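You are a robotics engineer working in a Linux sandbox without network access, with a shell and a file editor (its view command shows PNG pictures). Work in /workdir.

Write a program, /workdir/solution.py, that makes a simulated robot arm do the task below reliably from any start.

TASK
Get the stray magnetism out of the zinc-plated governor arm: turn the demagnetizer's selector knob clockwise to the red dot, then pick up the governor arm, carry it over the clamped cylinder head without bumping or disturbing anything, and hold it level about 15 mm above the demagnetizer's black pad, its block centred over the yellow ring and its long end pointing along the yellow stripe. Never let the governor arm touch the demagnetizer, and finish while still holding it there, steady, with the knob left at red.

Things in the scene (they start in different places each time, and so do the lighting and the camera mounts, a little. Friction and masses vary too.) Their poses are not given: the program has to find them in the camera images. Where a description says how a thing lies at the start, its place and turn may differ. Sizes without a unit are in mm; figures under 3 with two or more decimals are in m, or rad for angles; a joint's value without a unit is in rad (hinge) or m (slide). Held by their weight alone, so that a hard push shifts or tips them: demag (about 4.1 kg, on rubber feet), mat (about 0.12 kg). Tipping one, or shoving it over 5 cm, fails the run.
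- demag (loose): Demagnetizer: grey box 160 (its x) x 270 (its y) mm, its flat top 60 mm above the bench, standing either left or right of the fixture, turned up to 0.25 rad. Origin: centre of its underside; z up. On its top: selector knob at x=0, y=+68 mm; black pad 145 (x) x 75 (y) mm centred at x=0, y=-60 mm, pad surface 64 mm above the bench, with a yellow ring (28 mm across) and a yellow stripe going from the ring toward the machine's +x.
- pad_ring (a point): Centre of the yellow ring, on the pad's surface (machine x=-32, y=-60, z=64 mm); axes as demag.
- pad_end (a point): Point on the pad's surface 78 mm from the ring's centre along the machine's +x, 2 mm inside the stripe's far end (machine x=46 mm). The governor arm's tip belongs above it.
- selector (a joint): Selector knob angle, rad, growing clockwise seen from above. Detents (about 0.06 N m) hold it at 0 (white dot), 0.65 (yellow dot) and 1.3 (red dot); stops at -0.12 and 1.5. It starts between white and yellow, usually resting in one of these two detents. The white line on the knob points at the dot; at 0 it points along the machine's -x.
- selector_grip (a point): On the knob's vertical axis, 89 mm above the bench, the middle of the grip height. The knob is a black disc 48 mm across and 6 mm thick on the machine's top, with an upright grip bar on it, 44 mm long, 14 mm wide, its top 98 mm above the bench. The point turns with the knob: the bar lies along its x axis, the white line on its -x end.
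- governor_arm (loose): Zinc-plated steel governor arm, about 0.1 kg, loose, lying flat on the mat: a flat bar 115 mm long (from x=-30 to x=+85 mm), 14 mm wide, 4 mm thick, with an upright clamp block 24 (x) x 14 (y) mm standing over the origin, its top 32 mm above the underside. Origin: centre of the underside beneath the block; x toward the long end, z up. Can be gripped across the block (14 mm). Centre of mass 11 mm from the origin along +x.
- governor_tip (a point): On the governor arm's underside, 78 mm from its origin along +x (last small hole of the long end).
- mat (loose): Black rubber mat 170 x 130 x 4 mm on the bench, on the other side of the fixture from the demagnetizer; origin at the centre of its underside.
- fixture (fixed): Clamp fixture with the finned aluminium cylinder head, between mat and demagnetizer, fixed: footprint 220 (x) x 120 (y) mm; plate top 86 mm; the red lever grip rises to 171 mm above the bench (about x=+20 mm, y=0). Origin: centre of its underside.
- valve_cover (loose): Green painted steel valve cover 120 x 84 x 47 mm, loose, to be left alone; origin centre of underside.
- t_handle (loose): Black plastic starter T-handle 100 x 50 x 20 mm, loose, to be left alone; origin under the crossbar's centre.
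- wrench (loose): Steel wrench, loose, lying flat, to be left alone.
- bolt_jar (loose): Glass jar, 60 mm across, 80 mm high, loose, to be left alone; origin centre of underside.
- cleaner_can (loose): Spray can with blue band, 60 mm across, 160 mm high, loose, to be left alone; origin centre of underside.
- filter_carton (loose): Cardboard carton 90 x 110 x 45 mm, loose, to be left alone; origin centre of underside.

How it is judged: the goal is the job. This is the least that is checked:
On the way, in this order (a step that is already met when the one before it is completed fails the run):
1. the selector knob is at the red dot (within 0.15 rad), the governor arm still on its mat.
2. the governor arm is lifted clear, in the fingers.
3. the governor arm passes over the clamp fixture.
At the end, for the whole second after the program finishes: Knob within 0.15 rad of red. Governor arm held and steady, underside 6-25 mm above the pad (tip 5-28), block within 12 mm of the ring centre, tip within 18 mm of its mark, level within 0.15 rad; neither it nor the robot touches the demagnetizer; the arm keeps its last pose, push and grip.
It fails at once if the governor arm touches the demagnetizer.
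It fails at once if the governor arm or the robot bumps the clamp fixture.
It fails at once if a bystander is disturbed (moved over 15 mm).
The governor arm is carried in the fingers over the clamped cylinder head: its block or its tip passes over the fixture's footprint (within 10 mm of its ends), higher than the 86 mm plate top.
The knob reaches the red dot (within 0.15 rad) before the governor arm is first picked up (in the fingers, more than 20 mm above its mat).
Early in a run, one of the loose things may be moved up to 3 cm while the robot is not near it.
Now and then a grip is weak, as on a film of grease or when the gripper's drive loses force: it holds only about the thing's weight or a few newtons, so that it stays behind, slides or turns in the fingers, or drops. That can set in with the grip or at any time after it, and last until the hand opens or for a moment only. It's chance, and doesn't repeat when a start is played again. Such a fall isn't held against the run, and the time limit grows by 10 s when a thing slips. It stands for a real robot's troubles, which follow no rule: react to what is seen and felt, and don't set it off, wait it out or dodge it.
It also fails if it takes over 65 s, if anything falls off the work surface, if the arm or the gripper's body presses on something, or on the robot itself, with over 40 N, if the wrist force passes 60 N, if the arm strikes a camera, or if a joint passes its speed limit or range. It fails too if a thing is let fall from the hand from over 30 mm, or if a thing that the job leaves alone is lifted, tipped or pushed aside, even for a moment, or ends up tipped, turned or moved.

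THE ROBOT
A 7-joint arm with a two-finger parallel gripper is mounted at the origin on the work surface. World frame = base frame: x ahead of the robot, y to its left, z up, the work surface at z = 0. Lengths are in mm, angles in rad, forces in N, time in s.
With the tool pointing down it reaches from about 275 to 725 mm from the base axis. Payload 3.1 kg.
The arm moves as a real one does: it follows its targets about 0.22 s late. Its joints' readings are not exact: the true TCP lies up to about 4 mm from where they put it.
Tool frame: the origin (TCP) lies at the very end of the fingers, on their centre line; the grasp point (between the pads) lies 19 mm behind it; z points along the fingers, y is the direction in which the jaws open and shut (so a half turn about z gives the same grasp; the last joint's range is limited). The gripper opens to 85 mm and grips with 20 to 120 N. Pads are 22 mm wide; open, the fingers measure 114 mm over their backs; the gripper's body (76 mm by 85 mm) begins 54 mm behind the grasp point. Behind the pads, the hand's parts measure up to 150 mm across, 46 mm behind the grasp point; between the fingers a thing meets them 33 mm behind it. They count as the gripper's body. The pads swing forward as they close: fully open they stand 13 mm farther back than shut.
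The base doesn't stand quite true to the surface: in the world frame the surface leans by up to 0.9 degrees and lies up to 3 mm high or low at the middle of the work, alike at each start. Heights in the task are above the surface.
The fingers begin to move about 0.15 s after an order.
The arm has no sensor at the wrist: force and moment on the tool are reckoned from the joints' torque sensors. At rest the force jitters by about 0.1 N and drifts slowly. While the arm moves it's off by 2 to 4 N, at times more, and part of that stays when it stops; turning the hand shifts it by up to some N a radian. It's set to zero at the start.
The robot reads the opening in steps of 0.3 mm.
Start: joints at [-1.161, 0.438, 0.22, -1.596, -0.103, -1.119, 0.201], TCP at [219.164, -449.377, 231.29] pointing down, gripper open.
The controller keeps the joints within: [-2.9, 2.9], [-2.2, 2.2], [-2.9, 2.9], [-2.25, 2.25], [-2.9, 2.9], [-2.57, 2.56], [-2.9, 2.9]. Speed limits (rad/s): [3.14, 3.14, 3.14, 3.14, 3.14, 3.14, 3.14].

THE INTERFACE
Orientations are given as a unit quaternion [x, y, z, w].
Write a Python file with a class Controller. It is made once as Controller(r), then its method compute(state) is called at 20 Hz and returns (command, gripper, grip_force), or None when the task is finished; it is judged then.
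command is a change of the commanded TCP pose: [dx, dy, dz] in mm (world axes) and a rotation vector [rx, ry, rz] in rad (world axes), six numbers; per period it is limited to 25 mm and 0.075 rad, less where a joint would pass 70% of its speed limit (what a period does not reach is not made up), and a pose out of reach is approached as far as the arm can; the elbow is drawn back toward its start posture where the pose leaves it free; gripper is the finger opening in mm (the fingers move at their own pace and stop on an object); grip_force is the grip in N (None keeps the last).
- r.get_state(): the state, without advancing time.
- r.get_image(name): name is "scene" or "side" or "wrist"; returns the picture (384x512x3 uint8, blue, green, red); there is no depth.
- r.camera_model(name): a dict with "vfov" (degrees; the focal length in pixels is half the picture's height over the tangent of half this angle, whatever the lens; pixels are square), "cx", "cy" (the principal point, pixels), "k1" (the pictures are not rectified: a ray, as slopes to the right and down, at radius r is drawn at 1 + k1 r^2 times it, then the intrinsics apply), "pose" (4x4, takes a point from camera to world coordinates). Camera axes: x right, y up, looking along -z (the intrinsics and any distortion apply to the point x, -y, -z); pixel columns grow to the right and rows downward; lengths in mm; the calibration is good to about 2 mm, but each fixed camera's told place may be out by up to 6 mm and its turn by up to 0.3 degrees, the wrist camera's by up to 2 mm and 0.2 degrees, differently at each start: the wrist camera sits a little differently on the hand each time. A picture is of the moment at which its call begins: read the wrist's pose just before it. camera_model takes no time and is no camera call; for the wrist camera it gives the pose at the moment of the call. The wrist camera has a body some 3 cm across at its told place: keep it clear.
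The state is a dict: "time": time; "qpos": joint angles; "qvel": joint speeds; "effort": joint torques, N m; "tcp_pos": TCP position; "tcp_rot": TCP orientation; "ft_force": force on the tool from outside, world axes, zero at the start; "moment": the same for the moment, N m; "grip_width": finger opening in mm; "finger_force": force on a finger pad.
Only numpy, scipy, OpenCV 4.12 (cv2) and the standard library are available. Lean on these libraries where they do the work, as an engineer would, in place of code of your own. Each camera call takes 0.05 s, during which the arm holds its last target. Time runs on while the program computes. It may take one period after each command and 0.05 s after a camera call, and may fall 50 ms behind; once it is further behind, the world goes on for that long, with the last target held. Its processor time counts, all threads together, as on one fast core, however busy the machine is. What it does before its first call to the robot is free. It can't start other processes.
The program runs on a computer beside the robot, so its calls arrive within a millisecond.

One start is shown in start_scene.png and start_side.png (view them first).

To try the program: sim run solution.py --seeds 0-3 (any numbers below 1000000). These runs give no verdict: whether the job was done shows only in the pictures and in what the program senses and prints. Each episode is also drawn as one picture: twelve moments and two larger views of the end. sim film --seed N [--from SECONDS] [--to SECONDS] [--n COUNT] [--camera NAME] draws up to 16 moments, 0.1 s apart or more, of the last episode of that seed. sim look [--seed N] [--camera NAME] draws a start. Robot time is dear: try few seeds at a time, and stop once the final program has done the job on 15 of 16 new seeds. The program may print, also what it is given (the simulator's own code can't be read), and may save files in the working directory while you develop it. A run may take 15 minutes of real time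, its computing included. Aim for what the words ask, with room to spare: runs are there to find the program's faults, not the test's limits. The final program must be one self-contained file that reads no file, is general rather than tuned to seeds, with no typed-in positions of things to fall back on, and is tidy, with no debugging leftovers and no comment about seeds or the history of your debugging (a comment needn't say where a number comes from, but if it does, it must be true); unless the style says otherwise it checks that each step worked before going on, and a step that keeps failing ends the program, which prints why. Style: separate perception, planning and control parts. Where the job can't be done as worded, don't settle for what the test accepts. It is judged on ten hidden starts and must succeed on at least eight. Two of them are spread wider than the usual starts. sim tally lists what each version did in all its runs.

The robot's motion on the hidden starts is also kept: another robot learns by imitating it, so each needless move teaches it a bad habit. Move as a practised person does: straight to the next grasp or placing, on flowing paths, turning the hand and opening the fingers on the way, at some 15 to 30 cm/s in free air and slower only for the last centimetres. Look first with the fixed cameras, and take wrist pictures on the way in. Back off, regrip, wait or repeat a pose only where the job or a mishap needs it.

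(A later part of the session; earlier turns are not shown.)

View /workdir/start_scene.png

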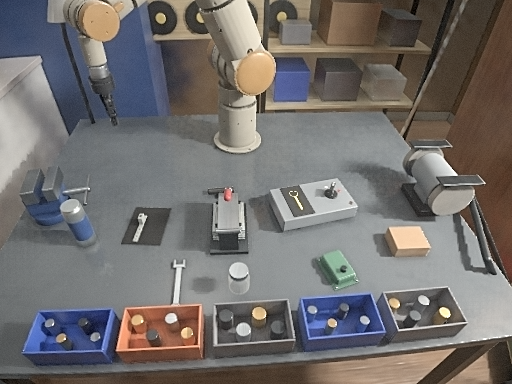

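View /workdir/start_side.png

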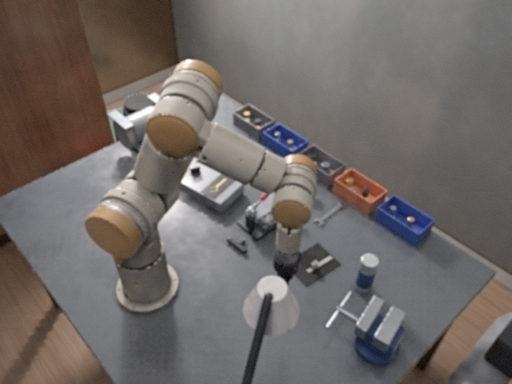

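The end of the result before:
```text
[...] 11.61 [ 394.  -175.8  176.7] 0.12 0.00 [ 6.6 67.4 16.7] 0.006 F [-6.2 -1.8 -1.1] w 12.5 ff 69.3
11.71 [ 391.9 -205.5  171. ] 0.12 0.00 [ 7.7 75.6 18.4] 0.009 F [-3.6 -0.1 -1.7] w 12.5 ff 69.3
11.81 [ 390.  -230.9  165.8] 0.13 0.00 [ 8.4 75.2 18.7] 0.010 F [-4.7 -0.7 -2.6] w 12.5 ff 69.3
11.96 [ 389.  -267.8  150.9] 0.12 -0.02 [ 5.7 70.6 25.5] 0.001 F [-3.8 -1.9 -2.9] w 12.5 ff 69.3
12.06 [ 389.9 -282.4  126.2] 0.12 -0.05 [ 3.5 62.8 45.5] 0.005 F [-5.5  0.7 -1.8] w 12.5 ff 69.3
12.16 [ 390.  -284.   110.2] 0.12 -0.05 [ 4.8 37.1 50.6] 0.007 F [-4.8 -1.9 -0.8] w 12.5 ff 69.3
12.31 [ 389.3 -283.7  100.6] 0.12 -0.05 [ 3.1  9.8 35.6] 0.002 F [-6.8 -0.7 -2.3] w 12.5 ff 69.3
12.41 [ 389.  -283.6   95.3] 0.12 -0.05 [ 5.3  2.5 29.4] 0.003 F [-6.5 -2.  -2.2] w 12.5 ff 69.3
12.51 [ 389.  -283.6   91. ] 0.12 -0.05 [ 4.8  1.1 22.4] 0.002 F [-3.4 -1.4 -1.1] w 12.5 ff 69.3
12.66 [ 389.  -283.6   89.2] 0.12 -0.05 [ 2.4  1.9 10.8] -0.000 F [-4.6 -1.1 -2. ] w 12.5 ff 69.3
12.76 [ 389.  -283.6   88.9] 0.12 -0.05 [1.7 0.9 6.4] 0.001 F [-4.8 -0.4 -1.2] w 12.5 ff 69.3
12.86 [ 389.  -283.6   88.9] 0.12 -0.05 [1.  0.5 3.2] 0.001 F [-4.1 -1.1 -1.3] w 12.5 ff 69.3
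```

View /workdir/pics/w.png

View /workdir/pics/film_20_0.png

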